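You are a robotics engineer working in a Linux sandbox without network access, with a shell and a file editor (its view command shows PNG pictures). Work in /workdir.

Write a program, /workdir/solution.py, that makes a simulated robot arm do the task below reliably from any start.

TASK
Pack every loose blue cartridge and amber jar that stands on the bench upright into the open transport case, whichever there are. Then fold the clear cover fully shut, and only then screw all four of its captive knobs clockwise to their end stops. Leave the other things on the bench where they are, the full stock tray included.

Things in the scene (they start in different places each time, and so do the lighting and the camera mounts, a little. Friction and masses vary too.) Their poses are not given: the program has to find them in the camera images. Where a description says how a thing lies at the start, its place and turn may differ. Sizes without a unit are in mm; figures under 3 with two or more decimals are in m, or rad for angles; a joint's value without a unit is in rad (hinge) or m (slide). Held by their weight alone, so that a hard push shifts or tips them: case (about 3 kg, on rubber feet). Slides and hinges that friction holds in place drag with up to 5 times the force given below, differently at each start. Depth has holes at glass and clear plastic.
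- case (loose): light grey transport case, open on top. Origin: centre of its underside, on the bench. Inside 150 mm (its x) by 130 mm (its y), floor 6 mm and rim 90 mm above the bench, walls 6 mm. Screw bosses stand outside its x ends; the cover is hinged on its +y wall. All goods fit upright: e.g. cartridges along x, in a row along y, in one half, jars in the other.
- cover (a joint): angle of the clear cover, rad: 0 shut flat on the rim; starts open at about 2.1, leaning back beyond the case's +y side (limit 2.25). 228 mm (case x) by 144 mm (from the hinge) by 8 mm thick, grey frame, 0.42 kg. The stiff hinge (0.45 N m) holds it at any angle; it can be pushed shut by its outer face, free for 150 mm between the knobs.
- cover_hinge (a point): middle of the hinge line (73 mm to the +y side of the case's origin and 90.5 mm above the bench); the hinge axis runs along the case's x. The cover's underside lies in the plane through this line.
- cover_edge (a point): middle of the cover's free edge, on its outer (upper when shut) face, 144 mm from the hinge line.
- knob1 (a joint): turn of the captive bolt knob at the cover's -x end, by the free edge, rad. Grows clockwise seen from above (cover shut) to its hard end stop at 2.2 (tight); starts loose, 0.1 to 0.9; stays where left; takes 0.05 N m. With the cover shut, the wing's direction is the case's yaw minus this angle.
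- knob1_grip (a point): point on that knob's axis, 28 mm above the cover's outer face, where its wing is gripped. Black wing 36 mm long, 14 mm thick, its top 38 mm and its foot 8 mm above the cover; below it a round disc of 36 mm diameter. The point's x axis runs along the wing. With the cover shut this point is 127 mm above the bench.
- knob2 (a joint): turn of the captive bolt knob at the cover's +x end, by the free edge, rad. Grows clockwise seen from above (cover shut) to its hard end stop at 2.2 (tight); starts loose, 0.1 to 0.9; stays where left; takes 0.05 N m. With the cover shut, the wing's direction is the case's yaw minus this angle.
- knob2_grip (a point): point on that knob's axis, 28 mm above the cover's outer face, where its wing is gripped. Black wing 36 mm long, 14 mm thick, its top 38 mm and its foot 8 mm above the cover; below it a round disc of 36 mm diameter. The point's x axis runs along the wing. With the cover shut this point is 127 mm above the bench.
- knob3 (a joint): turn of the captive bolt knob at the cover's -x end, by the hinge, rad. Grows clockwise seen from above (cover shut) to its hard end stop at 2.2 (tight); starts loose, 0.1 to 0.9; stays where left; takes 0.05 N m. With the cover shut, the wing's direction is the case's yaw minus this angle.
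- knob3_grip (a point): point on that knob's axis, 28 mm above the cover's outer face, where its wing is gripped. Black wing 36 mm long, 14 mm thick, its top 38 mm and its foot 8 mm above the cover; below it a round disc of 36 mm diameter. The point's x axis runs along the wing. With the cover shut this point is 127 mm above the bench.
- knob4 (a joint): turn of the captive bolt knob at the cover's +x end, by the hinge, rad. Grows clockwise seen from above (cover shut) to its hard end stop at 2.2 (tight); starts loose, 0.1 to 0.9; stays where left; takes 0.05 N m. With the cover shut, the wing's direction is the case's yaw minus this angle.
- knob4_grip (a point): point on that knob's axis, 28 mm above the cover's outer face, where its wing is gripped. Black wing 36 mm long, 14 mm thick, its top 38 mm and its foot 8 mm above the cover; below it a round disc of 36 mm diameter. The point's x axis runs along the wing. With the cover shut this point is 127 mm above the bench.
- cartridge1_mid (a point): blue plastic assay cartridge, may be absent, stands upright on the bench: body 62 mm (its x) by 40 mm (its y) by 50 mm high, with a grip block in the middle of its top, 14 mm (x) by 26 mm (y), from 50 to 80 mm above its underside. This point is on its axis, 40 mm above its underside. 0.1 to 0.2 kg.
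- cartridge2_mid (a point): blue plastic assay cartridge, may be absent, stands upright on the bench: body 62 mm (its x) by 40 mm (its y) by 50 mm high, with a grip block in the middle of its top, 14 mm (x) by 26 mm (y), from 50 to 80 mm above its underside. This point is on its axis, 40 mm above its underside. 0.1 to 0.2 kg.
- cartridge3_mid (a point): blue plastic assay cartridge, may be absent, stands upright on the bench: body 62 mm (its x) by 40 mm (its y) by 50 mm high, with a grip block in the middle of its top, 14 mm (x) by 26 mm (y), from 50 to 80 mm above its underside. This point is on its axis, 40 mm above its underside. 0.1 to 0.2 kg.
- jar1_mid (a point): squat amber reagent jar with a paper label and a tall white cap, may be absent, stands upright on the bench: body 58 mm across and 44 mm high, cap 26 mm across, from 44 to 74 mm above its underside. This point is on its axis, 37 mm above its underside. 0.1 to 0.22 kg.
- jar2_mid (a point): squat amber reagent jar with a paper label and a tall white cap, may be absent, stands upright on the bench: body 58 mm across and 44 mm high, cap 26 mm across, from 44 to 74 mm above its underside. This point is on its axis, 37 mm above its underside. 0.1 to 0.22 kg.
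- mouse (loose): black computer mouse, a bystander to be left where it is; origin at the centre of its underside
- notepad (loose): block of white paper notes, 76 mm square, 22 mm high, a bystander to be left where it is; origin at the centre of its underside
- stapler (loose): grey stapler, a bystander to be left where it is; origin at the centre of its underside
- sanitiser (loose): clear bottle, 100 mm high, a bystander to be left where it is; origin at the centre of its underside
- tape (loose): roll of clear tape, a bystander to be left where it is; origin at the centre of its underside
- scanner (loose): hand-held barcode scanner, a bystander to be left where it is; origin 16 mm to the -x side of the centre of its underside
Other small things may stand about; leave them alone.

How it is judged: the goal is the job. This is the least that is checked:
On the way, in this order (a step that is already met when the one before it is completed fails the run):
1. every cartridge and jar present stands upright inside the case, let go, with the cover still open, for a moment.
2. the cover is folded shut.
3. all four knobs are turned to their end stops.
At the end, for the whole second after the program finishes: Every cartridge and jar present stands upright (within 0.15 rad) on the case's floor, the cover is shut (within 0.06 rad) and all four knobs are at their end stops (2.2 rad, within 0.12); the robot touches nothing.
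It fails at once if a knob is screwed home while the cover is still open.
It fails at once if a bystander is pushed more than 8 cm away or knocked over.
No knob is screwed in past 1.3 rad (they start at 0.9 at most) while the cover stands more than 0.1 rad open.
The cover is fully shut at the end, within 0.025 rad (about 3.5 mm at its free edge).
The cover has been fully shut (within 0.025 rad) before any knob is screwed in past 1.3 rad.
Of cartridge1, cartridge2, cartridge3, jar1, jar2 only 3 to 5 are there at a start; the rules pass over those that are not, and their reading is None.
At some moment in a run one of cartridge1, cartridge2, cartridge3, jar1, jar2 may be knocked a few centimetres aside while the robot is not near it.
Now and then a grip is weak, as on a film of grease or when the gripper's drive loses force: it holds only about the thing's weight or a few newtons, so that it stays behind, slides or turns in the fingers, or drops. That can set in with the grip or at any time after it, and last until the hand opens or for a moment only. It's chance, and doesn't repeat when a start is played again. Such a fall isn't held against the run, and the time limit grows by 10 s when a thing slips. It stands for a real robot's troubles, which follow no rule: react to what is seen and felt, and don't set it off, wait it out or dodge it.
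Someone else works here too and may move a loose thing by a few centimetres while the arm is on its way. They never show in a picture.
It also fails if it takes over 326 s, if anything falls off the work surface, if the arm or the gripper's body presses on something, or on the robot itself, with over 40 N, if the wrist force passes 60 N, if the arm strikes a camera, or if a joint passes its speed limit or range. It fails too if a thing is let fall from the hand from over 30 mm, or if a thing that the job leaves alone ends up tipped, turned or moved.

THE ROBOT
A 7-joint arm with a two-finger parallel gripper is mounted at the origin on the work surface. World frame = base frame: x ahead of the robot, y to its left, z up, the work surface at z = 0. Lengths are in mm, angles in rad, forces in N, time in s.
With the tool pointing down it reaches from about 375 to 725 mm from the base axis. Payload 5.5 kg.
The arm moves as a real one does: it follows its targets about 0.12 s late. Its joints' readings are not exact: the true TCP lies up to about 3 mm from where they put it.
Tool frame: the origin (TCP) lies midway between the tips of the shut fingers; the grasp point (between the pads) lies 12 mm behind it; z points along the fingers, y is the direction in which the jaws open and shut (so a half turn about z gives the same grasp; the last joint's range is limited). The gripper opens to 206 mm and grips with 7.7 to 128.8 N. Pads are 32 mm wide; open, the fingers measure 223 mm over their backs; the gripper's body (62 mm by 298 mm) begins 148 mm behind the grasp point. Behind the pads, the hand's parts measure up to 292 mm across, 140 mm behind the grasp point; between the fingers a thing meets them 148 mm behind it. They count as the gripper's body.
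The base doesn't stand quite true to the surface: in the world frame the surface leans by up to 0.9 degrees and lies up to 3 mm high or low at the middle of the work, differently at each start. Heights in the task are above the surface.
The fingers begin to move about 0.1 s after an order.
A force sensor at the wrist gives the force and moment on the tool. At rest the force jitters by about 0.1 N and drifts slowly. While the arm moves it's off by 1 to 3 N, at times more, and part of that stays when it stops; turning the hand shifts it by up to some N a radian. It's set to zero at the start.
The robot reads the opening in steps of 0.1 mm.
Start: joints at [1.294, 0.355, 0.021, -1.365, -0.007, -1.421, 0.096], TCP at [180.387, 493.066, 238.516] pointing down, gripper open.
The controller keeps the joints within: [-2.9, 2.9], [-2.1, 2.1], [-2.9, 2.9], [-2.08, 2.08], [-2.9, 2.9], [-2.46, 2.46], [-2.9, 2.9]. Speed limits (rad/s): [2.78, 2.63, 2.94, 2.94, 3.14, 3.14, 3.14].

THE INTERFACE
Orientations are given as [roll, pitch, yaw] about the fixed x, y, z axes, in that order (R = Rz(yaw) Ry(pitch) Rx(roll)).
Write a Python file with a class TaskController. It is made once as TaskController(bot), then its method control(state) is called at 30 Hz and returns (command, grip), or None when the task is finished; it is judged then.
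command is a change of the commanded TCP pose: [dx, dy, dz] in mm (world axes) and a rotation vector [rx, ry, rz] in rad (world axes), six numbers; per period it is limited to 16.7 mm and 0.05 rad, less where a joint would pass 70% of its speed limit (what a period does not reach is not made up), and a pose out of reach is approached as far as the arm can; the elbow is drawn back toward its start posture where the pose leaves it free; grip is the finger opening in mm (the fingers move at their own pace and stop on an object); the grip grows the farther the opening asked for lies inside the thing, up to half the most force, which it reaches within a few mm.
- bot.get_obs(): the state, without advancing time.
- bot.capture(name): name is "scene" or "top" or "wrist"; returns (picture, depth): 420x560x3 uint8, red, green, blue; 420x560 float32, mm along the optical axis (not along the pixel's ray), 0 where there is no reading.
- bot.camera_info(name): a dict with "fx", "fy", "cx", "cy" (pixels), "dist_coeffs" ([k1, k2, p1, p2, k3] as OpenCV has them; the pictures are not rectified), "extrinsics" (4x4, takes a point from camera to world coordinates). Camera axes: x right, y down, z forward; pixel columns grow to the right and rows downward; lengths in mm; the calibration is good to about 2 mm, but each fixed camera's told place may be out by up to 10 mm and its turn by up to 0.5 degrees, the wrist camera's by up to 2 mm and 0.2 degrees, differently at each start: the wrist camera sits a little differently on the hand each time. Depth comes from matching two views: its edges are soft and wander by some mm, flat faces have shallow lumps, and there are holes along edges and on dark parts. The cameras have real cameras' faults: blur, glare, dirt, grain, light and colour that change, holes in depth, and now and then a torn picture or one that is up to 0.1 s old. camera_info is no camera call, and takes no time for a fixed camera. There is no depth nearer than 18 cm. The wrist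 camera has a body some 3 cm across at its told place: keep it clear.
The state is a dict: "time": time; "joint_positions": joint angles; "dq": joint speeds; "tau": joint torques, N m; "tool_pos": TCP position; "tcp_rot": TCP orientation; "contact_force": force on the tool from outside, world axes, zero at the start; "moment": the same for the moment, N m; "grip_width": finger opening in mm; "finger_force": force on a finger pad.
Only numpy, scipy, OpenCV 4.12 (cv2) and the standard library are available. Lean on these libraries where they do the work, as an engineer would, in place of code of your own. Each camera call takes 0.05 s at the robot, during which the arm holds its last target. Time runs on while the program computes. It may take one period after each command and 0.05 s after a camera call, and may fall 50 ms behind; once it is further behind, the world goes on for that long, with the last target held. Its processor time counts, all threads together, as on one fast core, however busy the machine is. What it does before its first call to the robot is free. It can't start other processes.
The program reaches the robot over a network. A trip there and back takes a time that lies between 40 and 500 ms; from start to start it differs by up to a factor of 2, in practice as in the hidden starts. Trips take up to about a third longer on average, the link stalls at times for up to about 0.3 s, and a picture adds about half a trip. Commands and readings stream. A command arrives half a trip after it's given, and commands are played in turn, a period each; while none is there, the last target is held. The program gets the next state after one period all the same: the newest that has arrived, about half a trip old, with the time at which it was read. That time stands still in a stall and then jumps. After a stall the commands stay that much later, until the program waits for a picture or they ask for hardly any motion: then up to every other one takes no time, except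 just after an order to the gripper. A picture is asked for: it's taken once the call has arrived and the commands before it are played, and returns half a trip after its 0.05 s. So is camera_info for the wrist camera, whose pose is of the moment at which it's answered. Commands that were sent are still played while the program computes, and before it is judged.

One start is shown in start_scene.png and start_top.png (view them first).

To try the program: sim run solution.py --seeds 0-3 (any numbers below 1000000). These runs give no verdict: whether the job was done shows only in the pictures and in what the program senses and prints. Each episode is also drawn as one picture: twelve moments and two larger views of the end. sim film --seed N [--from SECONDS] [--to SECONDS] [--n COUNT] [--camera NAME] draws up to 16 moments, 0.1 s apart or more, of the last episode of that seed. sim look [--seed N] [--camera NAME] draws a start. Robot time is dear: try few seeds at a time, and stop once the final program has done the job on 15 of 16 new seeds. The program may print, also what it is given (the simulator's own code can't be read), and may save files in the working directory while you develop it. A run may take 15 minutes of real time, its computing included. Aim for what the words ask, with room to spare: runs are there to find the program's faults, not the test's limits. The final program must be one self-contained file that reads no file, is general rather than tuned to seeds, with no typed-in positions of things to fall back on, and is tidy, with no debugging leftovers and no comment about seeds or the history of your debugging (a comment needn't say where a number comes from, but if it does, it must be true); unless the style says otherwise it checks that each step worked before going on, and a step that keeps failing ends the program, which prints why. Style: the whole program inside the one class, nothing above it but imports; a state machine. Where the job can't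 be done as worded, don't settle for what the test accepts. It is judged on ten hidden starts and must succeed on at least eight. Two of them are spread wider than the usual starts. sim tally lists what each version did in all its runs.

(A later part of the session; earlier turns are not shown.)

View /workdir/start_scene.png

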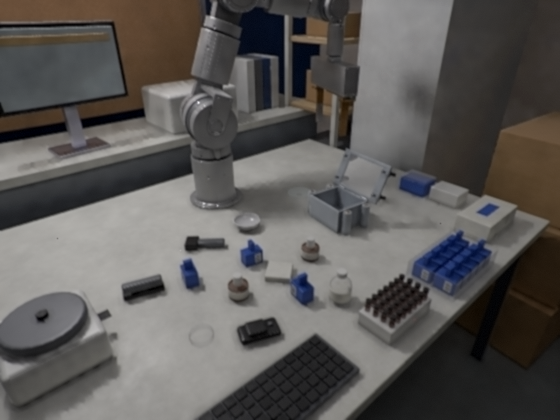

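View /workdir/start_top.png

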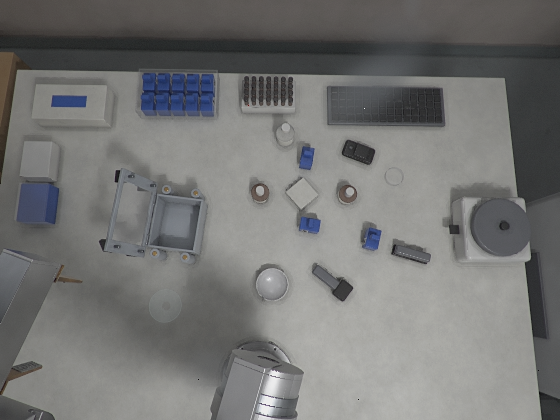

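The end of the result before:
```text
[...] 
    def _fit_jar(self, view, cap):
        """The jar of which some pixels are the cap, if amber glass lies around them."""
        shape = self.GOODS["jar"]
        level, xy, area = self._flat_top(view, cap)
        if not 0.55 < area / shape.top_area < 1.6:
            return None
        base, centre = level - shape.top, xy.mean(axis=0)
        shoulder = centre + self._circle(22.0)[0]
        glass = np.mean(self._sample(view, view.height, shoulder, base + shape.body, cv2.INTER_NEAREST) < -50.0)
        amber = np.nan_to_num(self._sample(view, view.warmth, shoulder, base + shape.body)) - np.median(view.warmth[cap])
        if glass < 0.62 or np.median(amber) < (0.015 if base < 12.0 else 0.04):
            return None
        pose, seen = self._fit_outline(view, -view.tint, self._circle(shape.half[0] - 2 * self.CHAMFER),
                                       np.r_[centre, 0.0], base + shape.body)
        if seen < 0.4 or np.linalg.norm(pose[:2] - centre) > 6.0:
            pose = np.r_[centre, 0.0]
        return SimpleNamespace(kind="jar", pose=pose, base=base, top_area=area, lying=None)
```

```bash
cd /workdir && cat -n solution.py | sed -n 1,480p
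```

```bash
cd /workdir && cat -n solution.py | sed -n 481,900p
```

```bash
cd /workdir && cat -n solution.py | sed -n 901,1300p; cat ed.py; sim tally
```

```text
     1	import itertools
     2	from collections import Counter, deque
     3	from types import SimpleNamespace
     4	
     5	import cv2
     6	import numpy as np
     7	from scipy.optimize import least_squares
     8	from scipy.spatial.transform import Rotation
     9	
    10	
    11	class TaskController:
    12	    """Packs the goods into the case, folds the cover shut and tightens its four knobs.
    13	
    14	    A state machine: each `_state_*` method is a generator that yields one arm command per
    15	    period and returns the name of the next state.
    16	
    17	        survey -> calibrate -> inspect -> pick -> carry -> place -> inspect ...
    18	        inspect -> recheck -> inspect -> close -> check_cover -> turn ... -> check_cover -> done
    19	
    20	    Recovery: repick (a thing is out of place in the case), put_back (it sits badly in the
    21	    hand), dropped and search (it slipped), right (it lies on its side).
    22	
    23	    Lengths are in mm, angles in rad. Poses are (x, y, yaw) in the bench frame: the world
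    24	    frame, levelled on the bench as the latest wrist picture shows it.
    25	    """
    26	
    27	    RATE = 30.0
    28	
    29	    # The case, in its own frame.
    30	    FLOOR, RIM = 6.0, 90.0
    31	    INSIDE = np.array([75.0, 65.0])
    32	    HINGE_Y, HINGE_Z = 73.0, 90.5
    33	    COVER_LENGTH, COVER_THICKNESS = 144.0, 8.0
    34	    BOLTS = np.array([[-98.0, -45.0], [98.0, -45.0], [-98.0, 45.0], [98.0, 45.0]])
    35	    INSERT_Z, INSERT_RADIUS = 91.0, 6.7
    36	
    37	    # The goods. half: of the footprint; body, top: heights; width, top_area: of the block or cap;
    38	    # light, firm: jaw openings; lane, slots: x and y in the case; most_lean: in the hand, to still fit.
    39	    # The arm is stiff, so whatever may touch something is gripped lightly: it slides before it jams.
    40	    GOODS = {
    41	        "cartridge": SimpleNamespace(half=(31.0, 20.0), body=50.0, top=80.0, width=14.0, top_area=364.0,
    42	                                     light=13.65, firm=13.35, lane=-36.0, slots=(43.7, -43.7, 0.0), most_lean=0.08),
    43	        "jar": SimpleNamespace(half=(29.0, 29.0), body=44.0, top=74.0, width=26.0, top_area=530.0,
    44	                               light=24.95, firm=24.6, lane=35.0, slots=(33.0, -31.5), most_lean=0.16),
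    45	    }
    46	    CHAMFER = 0.6
    47	
    48	    # The ways the goods can lie after a fall, with x from the body's middle towards the neck (block or
    49	    # cap). back, neck: half sizes and heights of the two tops; axis: height of the neck's middle.
    50	    LYING = (
    51	        SimpleNamespace(kind="cartridge", back=(25.0, 31.0, 40.0), neck=(15.0, 7.0, 33.0), axis=20.0, width=14.0),
    52	        SimpleNamespace(kind="cartridge", back=(25.0, 20.0, 62.0), neck=(15.0, 13.0, 38.0), axis=31.0, width=26.0),
    53	        SimpleNamespace(kind="jar", back=(12.0, 16.0, 56.0), neck=(15.0, 10.0, 40.0), axis=29.0, width=25.4),
    54	    )
    55	    RIGHTING_PITCH = 1.22        # turned this far, a lying thing drops onto its underside when let go
    56	
    57	    # The knobs.
    58	    WING_HALF = (18.0, 7.0)
    59	    DISC_RADIUS = 18.0
    60	    WING_FOOT, WING_TOP = 106.5, 136.5
    61	    WING_GRIP = 13.74
    62	    KNOB_STOP = 2.2
    63	
    64	    # The arm and the hand.
    65	    REACH = (330.0, 790.0)       # goods are looked for at these distances from the base axis
    66	    ARM_SPAN = 765.0             # the wrist is kept within about this distance of the shoulder
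    67	    WRIST_RANGE = 2.6            # largest tool yaw relative to the arm's bearing
    68	    PAD_HALF = 16.0
    69	    CAMERA_AHEAD = 69.0          # of the wrist camera along the tool's x
    70	    CLEAR_Z = 120.0              # a fingertip or an underside this high clears the loose things and the rim
    71	    LOOK_Z = 170.0               # fingertip height for a look into the case
    72	    OVER_COVER_Z = 255.0
    73	    LAG = 6                      # periods by which the readings trail the commands
    74	
    75	    def __init__(self, bot):
    76	        self.bot = bot
    77	        self.state, self.step = "survey", None
    78	        self.setbacks = Counter()
    79	        self.rays = {}
    80	
    81	        self.obs = bot.get_obs()
    82	        self.readings = deque(maxlen=12)
    83	        self.frame = np.eye(4)
    84	        self.tilt = Rotation.identity()
    85	        self.pos = np.array(self.obs["tool_pos"], float)
    86	        self.yaw = float(self.obs["tcp_rot"][2])
    87	        self.pitch = 0.0
    88	        self.sent_pos = self.pos.copy()
    89	        self.sent_rot = Rotation.from_euler("xyz", self.obs["tcp_rot"])
    90	        self.trail = deque([self.pos.copy()], maxlen=self.LAG)
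    91	        self.trim = np.zeros(3)  # sideways correction for the joints' friction
    92	        self.descended = False
    93	        self.stalled = False
    94	        self.grip = 30.0
    95	
    96	        self.camera_shift = np.zeros(3)
    97	        self.top_shift = np.zeros(2)
    98	        self.case = None
    99	        self.cover_angle = None
   100	        self.leads = []          # places on the bench where goods may stand
   101	        self.clutter = None      # (x, y, height) of all that stood on the bench at the survey
   102	        self.bench_checked = False
   103	        self.dead_ends = []      # leads that turned out to be something else
   104	        self.packed = []
   105	        self.item = None
   106	        self.spare_spot = None   # where the last thing stood on the bench
   107	        self.lost_at = None
   108	        self.wings = None        # the knobs' turns, as last seen
   109	        self.tight = set()       # the knobs whose end stops have been felt
   110	
   111	    def control(self, state):
   112	        self.obs = state
   113	        self.stalled = bool(self.readings) and state["time"] <= self.readings[-1][0]
   114	        if not self.stalled:
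   115	            self.readings.append((state["time"], np.array(state["tool_pos"]), state["tcp_rot"][2]))
   116	        while self.state not in ("done", "failed"):
   117	            if self.step is None:
   118	                self.step = getattr(self, "_state_" + self.state)()
   119	            try:
   120	                return next(self.step), self.grip
   121	            except StopIteration as end:
   122	                self.state, self.step = end.value, None
   123	        return None
   124	
   125	    def _say(self, text):
   126	        print(f"[{self.obs['time']:5.1f} s] {text}")
   127	
   128	    def _retry(self, state, why, limit=3):
   129	        """Name the state that recovers from a setback, or give up if it keeps happening."""
   130	        self.setbacks[why] += 1
   131	        if self.setbacks[why] > limit:
   132	            self._say(f"giving up: {why} ({self.setbacks[why]} times)")
   133	            return "failed"
   134	        self._say(f"{why}; trying again")
   135	        return state
   136	
   137	    # ------------------------------------------------------------------ states: packing
   138	
   139	    def _state_survey(self):
   140	        """Find the case and the goods roughly, from the top camera."""
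   141	        view = self._view("top")
   142	        self.case = self._find_case_roughly(view)
   143	        if self.case is None:
   144	            yield from self._hold(0.3)
   145	            return self._retry("survey", "the top camera shows no open case")
   146	        self.top_shift = np.zeros(2)
   147	        self.leads = self._find_leads(view)
   148	        height = cv2.medianBlur(view.height, 3)[::2, ::2]
   149	        self.clutter = np.c_[view.xy[::2, ::2][height > 14.0], height[height > 14.0]]
   150	        return "calibrate"
   151	
   152	    def _state_calibrate(self):
   153	        """See the case from opposite sides: half the difference is the wrist camera's error."""
   154	        rough = self.case.copy()
   155	        self.camera_shift = np.zeros(3)
   156	        found = []
   157	        for side in (-1, 1):
   158	            yield from self._travel(self._on_case(0, -side * 22), 200.0,
   159	                                    self._usable_yaw(self.case[2] + side * np.pi / 2, self.case, 2 * np.pi))
   160	            view = yield from self._look_at_case()
   161	            if view is None:
   162	                yield from self._stand_clear()
   163	                return self._retry("survey", "the wrist camera does not find the case")
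   164	            found.append((self._to_world(np.r_[self.case[:2], self.INSERT_Z]), view))
   165	        error = (found[0][0] - found[1][0]) / 2
   166	        if np.linalg.norm(error[:2]) > 6.0:
   167	            return self._retry("calibrate", "the case moved between two views")
   168	        self.camera_shift = -found[0][1].camera[:3, :3].T @ np.r_[error[:2], 0.0]
   169	        if np.linalg.norm(self.case[:2] - rough[:2]) < 20.0:
   170	            self.top_shift = self.case[:2] - rough[:2]
   171	            self.leads = [lead + self.top_shift for lead in self.leads]
   172	        return "inspect"
   173	
   174	    def _state_inspect(self):
   175	        """Look into the case and decide what has to be done next."""
   176	        count = len(self.packed)
   177	        for x in (0.0, -35.0, 35.0, 0.0):
   178	            seen = yield from self._look_inside(x)
   179	            if seen is None:
   180	                yield from self._stand_clear()
   181	                return self._retry("survey", "the wrist camera does not find the case")
   182	            if len(seen) >= count:
   183	                break
   184	        else:
   185	            return self._retry("inspect", "not all that was packed is seen standing in the case", 1)
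   186	        self.packed = seen
   187	        perched = [item for item in self.packed if abs(item.base - self.FLOOR) > 4.0]
   188	        if perched:
   189	            self.item = max(perched, key=lambda item: item.base)
   190	            return self._retry("repick", "a thing does not stand on the case's floor", 4)
   191	        if self.leads:
   192	            return "pick"
   193	        return "close" if self.bench_checked else "recheck"
   194	
   195	    def _state_pick(self):
   196	        """Go to the nearest lead and grasp what stands there, if it is one of the goods."""
   197	        lead = min(self.leads, key=lambda xy: np.linalg.norm(xy - self.case[:2]))
   198	        self.leads = [xy for xy in self.leads if xy is not lead]
   199	        item = yield from self._sight(lead, self._usable_yaw(self.yaw, lead, np.pi))
   200	        if item is None:
   201	            self.dead_ends.append(lead)
   202	            return "pick" if self.leads else "inspect"
   203	        self.leads = [xy for xy in self.leads if np.linalg.norm(xy - item.pose[:2]) > 30.0]
   204	        if item.lying:
   205	            self.item = item
   206	            return self._retry("right", "a thing lies on its side")
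   207	        if self._plan_slot(item.kind, self.packed) is None:
   208	            self.leads.append(item.pose[:2].copy())
   209	            movable = [other for other in self.packed if self._plan_slot(other.kind, self._without(other))]
   210	            if not movable:
   211	                return self._retry("inspect", "there is no room in the case", 1)
   212	            self.item = max(movable, key=self._off_slot)
   213	            return self._retry("repick", "a thing in the case is in the way", 4)
   214	        self.spare_spot, self.bench_checked = item.pose.copy(), False
   215	        return "carry" if (yield from self._grasp(item)) else "dropped"
   216	
   217	    def _state_repick(self):
   218	        """Grasp a thing that is at the case but not in its place."""
   219	        others = self._without(self.item)
   220	        item = yield from self._sight(self.item.pose[:2], self._grasp_yaw(self.item), at_case=True)
   221	        if item is None or item.lying:
   222	            return self._retry("inspect", "the thing to be moved is not found")
   223	        self.packed = others
   224	        return "carry" if (yield from self._grasp(item)) else "dropped"
   225	
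   226	    def _state_carry(self):
   227	        """Bring the held thing over its side of the case; see the case, its load and the grip afresh."""
   228	        item, slot = self.item, self._plan_slot(self.item.kind, self.packed)
   229	        if slot is None:
   230	            return self._retry("put_back", "there is no room in the case", 2)
   231	        height = max(self.pos[2], self.CLEAR_Z + item.hang)
   232	        spot = self._on_case(slot.x, min(slot.entry, 10.0))
   233	        if (yield from self._travel(spot, height, self._case_yaw(), item.hang, self._lost)):
   234	            return "dropped"
   235	        view = yield from self._look_at_case()
   236	        if self._lost():
   237	            return "dropped"
   238	        if view is None:
   239	            return self._retry("put_back", "the wrist camera does not find the case")
   240	        self._measure_held(view, item)
   241	        if abs(item.lean) > self.GOODS[item.kind].most_lean:
   242	            return self._retry("put_back", "the thing has turned in the fingers")
   243	        seen = self._packed_among(self._find_goods(view, self.pos[2] - item.hang - 5.0))
   244	        seen = [new for new in seen if new.centre[1] > self._in_case(self.pos[:2])[1] + 30.0]  # clear of the hand
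   245	        self.packed = seen + [old for old in self.packed
   246	                              if all(np.linalg.norm(old.centre - new.centre) > 30.0 for new in seen)]
   247	        return "place"
   248	
   249	    def _state_place(self):
   250	        """Lower the held thing into its slot until it is felt to stand, and let go."""
   251	        item, slot = self.item, self._plan_slot(self.item.kind, self.packed)
   252	        if slot is None:
   253	            return self._retry("put_back", "there is no room in the case", 2)
   254	        entry = self._on_case(slot.x, slot.entry - item.ahead)
   255	        goal = self._on_case(slot.x, slot.y - item.ahead)
   256	        height = max(self.pos[2], self.CLEAR_Z + item.hang)
   257	        if (yield from self._move(np.r_[entry, height], self._case_yaw(), speed=100.0, stop=self._lost)):
   258	            return "dropped"
   259	        self.grip = self.GOODS[item.kind].light
   260	        yield from self._settle()
   261	        # Heights of the underside; slow wherever it could meet the rim, a neighbour or the floor.
   262	        legs = [(entry, self.RIM + 3, 30.0), (entry, self.RIM - 6, 10.0), (entry, 59.0, 40.0),
   263	                (entry, 45.0, 12.0 if self.packed else 40.0), (goal, self.FLOOR + 3, 35.0), (goal, self.FLOOR - 6, 6.0)]
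   264	        touched = yield from self._lower([(xy, z + item.hang, speed) for xy, z, speed in legs], self._lost)
   265	        if self._lost():
   266	            return "dropped"
   267	        if touched and self.pos[2] - item.hang > self.FLOOR + 12.0:
   268	            self._measure_held(self._view("wrist"), item)  # it may only have slid down in the fingers
   269	        if not touched or self.pos[2] - item.hang > self.FLOOR + 12.0:
   270	            yield from self._rise(height, 45.0, self._lost)
   271	            self.grip = self.GOODS[item.kind].firm
   272	            item.blocked += 1
   273	            return self._retry("carry" if item.blocked < 2 else "put_back", "the way into the case is blocked", 6)
   274	        yield from self._let_go(self.GOODS[item.kind].width + 14.0, self.RIM + 5.0)
   275	        item.centre, item.half = np.array([slot.x, slot.y]), np.array(self.GOODS[item.kind].half)
   276	        self.packed.append(item)
   277	        return "inspect"
   278	
   279	    def _state_put_back(self):
   280	        """Stand the held thing on the bench again, so that it can be grasped afresh."""
   281	        item, spot = self.item, self.spare_spot
   282	        height = max(self.pos[2], self.CLEAR_Z + item.hang)
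   283	        yaw = self._usable_yaw(spot[2] + np.pi / 2, spot, np.pi)
   284	        if (yield from self._travel(spot[:2], height, yaw, item.hang, self._lost)):
   285	            return "dropped"
   286	        shape = self.GOODS[item.kind]
   287	        self.grip = shape.light
   288	        yield from self._settle()
   289	        self._measure_held(self._view("wrist"), item)
   290	        yield from self._lower([(spot[:2], item.hang + 12, 45.0), (spot[:2], item.hang - 15, 10.0)], self._lost)
   291	        yield from self._let_go(shape.width + 18.0, shape.top + 5.0)
   292	        self.leads.append(spot[:2].copy())
   293	        return "inspect"
   294	
   295	    def _state_dropped(self):
   296	        """The hand is empty: note where, and get the fingers clear."""
   297	        self.lost_at = self._tcp()[:2]
   298	        yield from self._let_go(self.grip if self.grip > 27.0 else self.grip + 14.0, self.RIM + 5.0)
   299	        yield from self._move(self.pos, pitch=0.0)
   300	        return self._retry("search", "the hand does not hold the thing", 6)
   301	
   302	    def _state_search(self):
   303	        """Find the thing that left the hand, in the case or on the bench."""
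   304	        kind, known = self.item.kind, list(self.leads)
   305	
   306	        def is_it(item):
   307	            return item.kind == kind and all(np.linalg.norm(item.pose[:2] - xy) > 25.0 for xy in known)
   308	
   309	        if np.linalg.norm(self.lost_at - self.case[:2]) < 170.0:
   310	            seen = yield from self._look_inside()
   311	            if seen is not None and len(seen) > len(self.packed):
   312	                return "inspect"
   313	        yaw = self._usable_yaw(self.yaw, self.lost_at, np.pi)
   314	        for step in (0.0, -150.0):
   315	            item = yield from self._sight(self.lost_at + step * self._heading(yaw), yaw, radius=190.0, wanted=is_it)
   316	            if item is not None and item.lying:
   317	                self.item = item
   318	                return self._retry("right", "a thing lies on its side")
   319	            if item is not None:
   320	                return "pick"
   321	        self._say(f"giving up: the {kind} that left the hand is nowhere to be grasped")
   322	        return "failed"
   323	
   324	    def _state_right(self):
   325	        """Take a lying thing by its neck, tip it nearly upright over a free spot, and let it stand."""
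   326	        item, lying = self.item, self.item.lying
   327	        reach = self.GOODS[item.kind].body + 23.0  # from the underside to the pads' middle
   328	        neck = item.pose[:2] + (reach - self.GOODS[item.kind].body / 2) * self._heading(item.pose[2])
   329	        spot = self._find_free_spot(neck)
   330	        if spot is None:
   331	            self._say("giving up: there is no room to stand the fallen thing up")
   332	            return "failed"
   333	        yaw = self._grasp_yaw(item)
   334	        sense = np.sign(np.cos(yaw - item.pose[2]))
   335	        self.grip = lying.width + 18.0
   336	        yield from self._move(np.r_[neck, self.CLEAR_Z], yaw, speed=150.0)
   337	        yield from self._settle()
   338	        start = self.RIM + 5.0 if self._at_case(neck) else lying.back[2] + 8.0
   339	        if (yield from self._lower([(neck, start, 45.0), (neck, item.base + lying.axis - 11.0, 16.0)])):
   340	            return "dropped"
   341	        yield from self._work_jaws(lying.width - 0.4)
   342	        yield from self._rise(self.pos[2] + 3.0, 20.0)
   343	        self.grip = lying.width - 1.0
   344	        yield from self._rise(self.RIM + 20.0, 70.0, self._lost)
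   345	        yaw = self._usable_yaw(spot[2] + (0.0 if sense > 0 else np.pi), spot, 2 * np.pi)
   346	        if ((yield from self._move(np.r_[self.pos[:2], 165.0], speed=150.0, stop=self._lost))
   347	                or (yield from self._travel(spot[:2], 165.0, yaw, 45.0, self._lost))
   348	                or (yield from self._move(self.pos, pitch=-sense * self.RIGHTING_PITCH, stop=self._lost))):
   349	            return "dropped"
   350	        yield from self._settle()
   351	        touch = reach * np.sin(self.RIGHTING_PITCH) + (lying.axis - 11.0) * np.cos(self.RIGHTING_PITCH)
   352	        self.grip = lying.width - 0.6
   353	        yield from self._lower([(spot[:2], touch + 8.0, 45.0), (spot[:2], touch - 15.0, 8.0)], self._lost)
   354	        yield from self._let_go(lying.width + 24.0, 110.0, 150.0)
   355	        yield from self._move(self.pos, pitch=0.0)
   356	        self.lost_at, self.spare_spot = spot[:2], spot
   357	        self.leads = [xy for xy in self.leads if np.linalg.norm(xy - item.pose[:2]) > 45.0]
   358	        return "search"
   359	
   360	    def _state_recheck(self):
   361	        """With the arm out of the top camera's way, make sure that nothing is left to pack."""
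   362	        yield from self._stand_clear()
   363	        leads = [xy + self.top_shift for _ in range(2) for xy in self._find_leads(self._view("top"))]
   364	        for xy in leads:
   365	            if all(np.linalg.norm(xy - known) > 30.0 for known in self.dead_ends + self.leads):
   366	                self.leads.append(xy)
   367	        if self.leads:
   368	            return self._retry("pick", "something is still on the bench", 4)
   369	        self.bench_checked = True
   370	        return "inspect"
   371	
   372	    # ------------------------------------------------------------------ states: cover and knobs
   373	
   374	    def _state_close(self):
   375	        """Push the cover shut with the closed fingers, along the arc of its outer face."""
   376	        self.grip = 0.0
   377	        angle = (self.cover_angle or 2.25) + 0.17
   378	        first = self._push_point(angle)
   379	        yield from self._travel(first[:2], self.OVER_COVER_Z, self._case_yaw())
   380	        yield from self._settle()
   381	        if (yield from self._lower([(first[:2], first[2] + 40.0, 60.0), (first[:2], first[2], 30.0)])):
   382	            yield from self._rise(self.OVER_COVER_Z, 60.0)
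   383	            return self._retry("check_cover", "the fingers did not get behind the cover")
   384	        self.trim[:] = 0.0
   385	        zero, rate, loads = self._force(), 0.0, deque([0.0], maxlen=20)
   386	        while angle > -0.06:
   387	            load = self._force() - zero
   388	            if np.linalg.norm(load) > 45.0 or (angle < 0.06 and load[2] > max(loads[0], 3.0) + 5.0):
   389	                break
   390	            if not self.stalled:
   391	                rate = min(rate + 0.02, 0.35, 0.04 + 1.5 * max(angle - 0.025, 0.0))
   392	                angle -= rate / self.RATE
   393	                loads.append(load[2])
   394	            yield self._command(self._push_point(angle), self.yaw)
   395	        yield self._command(self._push_point(max(angle, 0.0) + 0.04), self.yaw)
   396	        yield from self._move(self._push_point(max(angle, 0.0) + 0.15), speed=100.0)
   397	        self.cover_angle = max(angle, 0.0)
   398	        if not self._cover_down():
   399	            yield from self._rise(self.OVER_COVER_Z, 60.0)
   400	        return "check_cover"
   401	
   402	    def _state_check_cover(self):
   403	        """Look down on the case: is the cover shut, and which knobs are still loose?"""
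   404	        height = 195.0 if self._cover_down() else self.OVER_COVER_Z
   405	        yield from self._travel(self._on_case(0, -self.CAMERA_AHEAD), height, self._case_yaw())
   406	        yield from self._settle()
   407	        view = self._view("wrist")
   408	        pose = self._find_shut_case(view)
   409	        if pose is None:
   410	            pose = self._find_open_case(view)
   411	            self.case = self.case if pose is None else pose
   412	            angle = self._measure_cover(view)
   413	            if angle is None or angle < 0.1:
   414	                return self._retry("check_cover", "the wrist camera does not find the cover")
   415	            self.cover_angle = angle
   416	            return self._retry("close", "the cover is not shut")
   417	        self.case = pose
   418	        self.cover_angle = self._measure_gap(view)
   419	        if self.cover_angle > 0.014:
   420	            return self._retry("close", "the cover is not shut")
   421	        self.wings = [self._measure_wing(view, self._on_case(*bolt))[0] for bolt in self.BOLTS]
   422	        doubtful = {knob for knob in self.tight if self.wings[knob] < self.KNOB_STOP - 0.2}
   423	        if doubtful:
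   424	            self.tight -= doubtful
   425	            return self._retry("turn", "a knob that felt tight does not look it", 2)
   426	        if len(self.tight) < len(self.BOLTS):
   427	            return "turn"
   428	        self._say(f"done: {len(self.packed)} things packed, cover shut, all knobs at their stops")
   429	        return "done"
   430	
   431	    def _state_turn(self):
   432	        """Grip the next loose knob by its wing and turn it clockwise until its end stop is felt."""
   433	        knob = next(knob for knob in (0, 2, 3, 1) if knob not in self.tight)
   434	        self.grip = 2 * self.WING_HALF[1] + 16.0
   435	        axis, above = self._on_case(*self.BOLTS[knob]), self.WING_TOP + 22.0
   436	        yaw = self._wing_yaw(self.wings[knob], axis)
   437	        yield from self._travel(self._within_reach(axis - 55.0 * self._heading(yaw)), above, yaw)
   438	        yield from self._settle()
   439	        view = self._view("wrist")
   440	        disc, seen = self._fit_outline(view, view.grey, self._circle(self.DISC_RADIUS), np.r_[axis, 0.0], self.WING_FOOT)
   441	        axis = disc[:2] if seen > 0.5 else axis
   442	        turn, match = self._measure_wing(view, axis)
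   443	        if match < 0.2:
   444	            return self._retry("check_cover", "a knob is not where it was seen", 4)
   445	        yield from self._move(np.r_[axis, above], self._wing_yaw(turn, axis), speed=150.0)
   446	        yield from self._settle()
   447	        legs = [(axis, self.WING_TOP + 3, 30.0), (axis, self.WING_TOP - 5, 14.0), (axis, self.WING_FOOT + 8, 30.0)]
   448	        stopped = False
   449	        if not (yield from self._lower(legs)):
   450	            yield from self._work_jaws(self.WING_GRIP)
   451	            stopped = yield from self._screw(turn)
   452	        yield from self._let_go(2 * self.WING_HALF[1] + 14.0, self.WING_TOP + 3.0, above)
   453	        if not stopped:
   454	            return self._retry("check_cover", "a knob did not come to its end stop", 5)
   455	        self.tight.add(knob)
   456	        return "turn" if len(self.tight) < len(self.BOLTS) else "check_cover"
   457	
   458	    # ------------------------------------------------------------------ handling
   459	
   460	    def _sight(self, xy, yaw, at_case=False, radius=90.0, wanted=bool):
   461	        """Hover by the thing nearest to `xy` until it is seen as it will be grasped; None if there is none."""
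   462	        self.grip = 30.0
   463	        standoffs, item = [40.0, 95.0], None
   464	        for _ in range(5):
   465	            height = self.LOOK_Z + 15.0 if self._at_case(xy) else self.CLEAR_Z + 22.0
   466	            standoff = 90.0 if item and item.lying else standoffs[0]
   467	            yield from self._travel(self._within_reach(xy - standoff * self._heading(yaw)), height, yaw)
   468	            yield from self._settle()
   469	            view = self._view("wrist")
   470	            goods = self._find_goods(view)
   471	            self._note_leads(goods)
   472	            near = [item for item in goods if self._at_case(item.pose) == at_case
   473	                    and wanted(item) and np.linalg.norm(item.pose[:2] - xy) < radius]
   474	            near = near or self._find_fallen(view, xy, radius)
   475	            if not near:
   476	                standoffs.pop(0)  # glare or the fingers may hide it from here, but not from elsewhere
   477	                if not standoffs:
   478	                    return None
   479	                continue
   480	            first, item = item is None, min(near, key=lambda item: np.linalg.norm(item.pose[:2] - xy))
```

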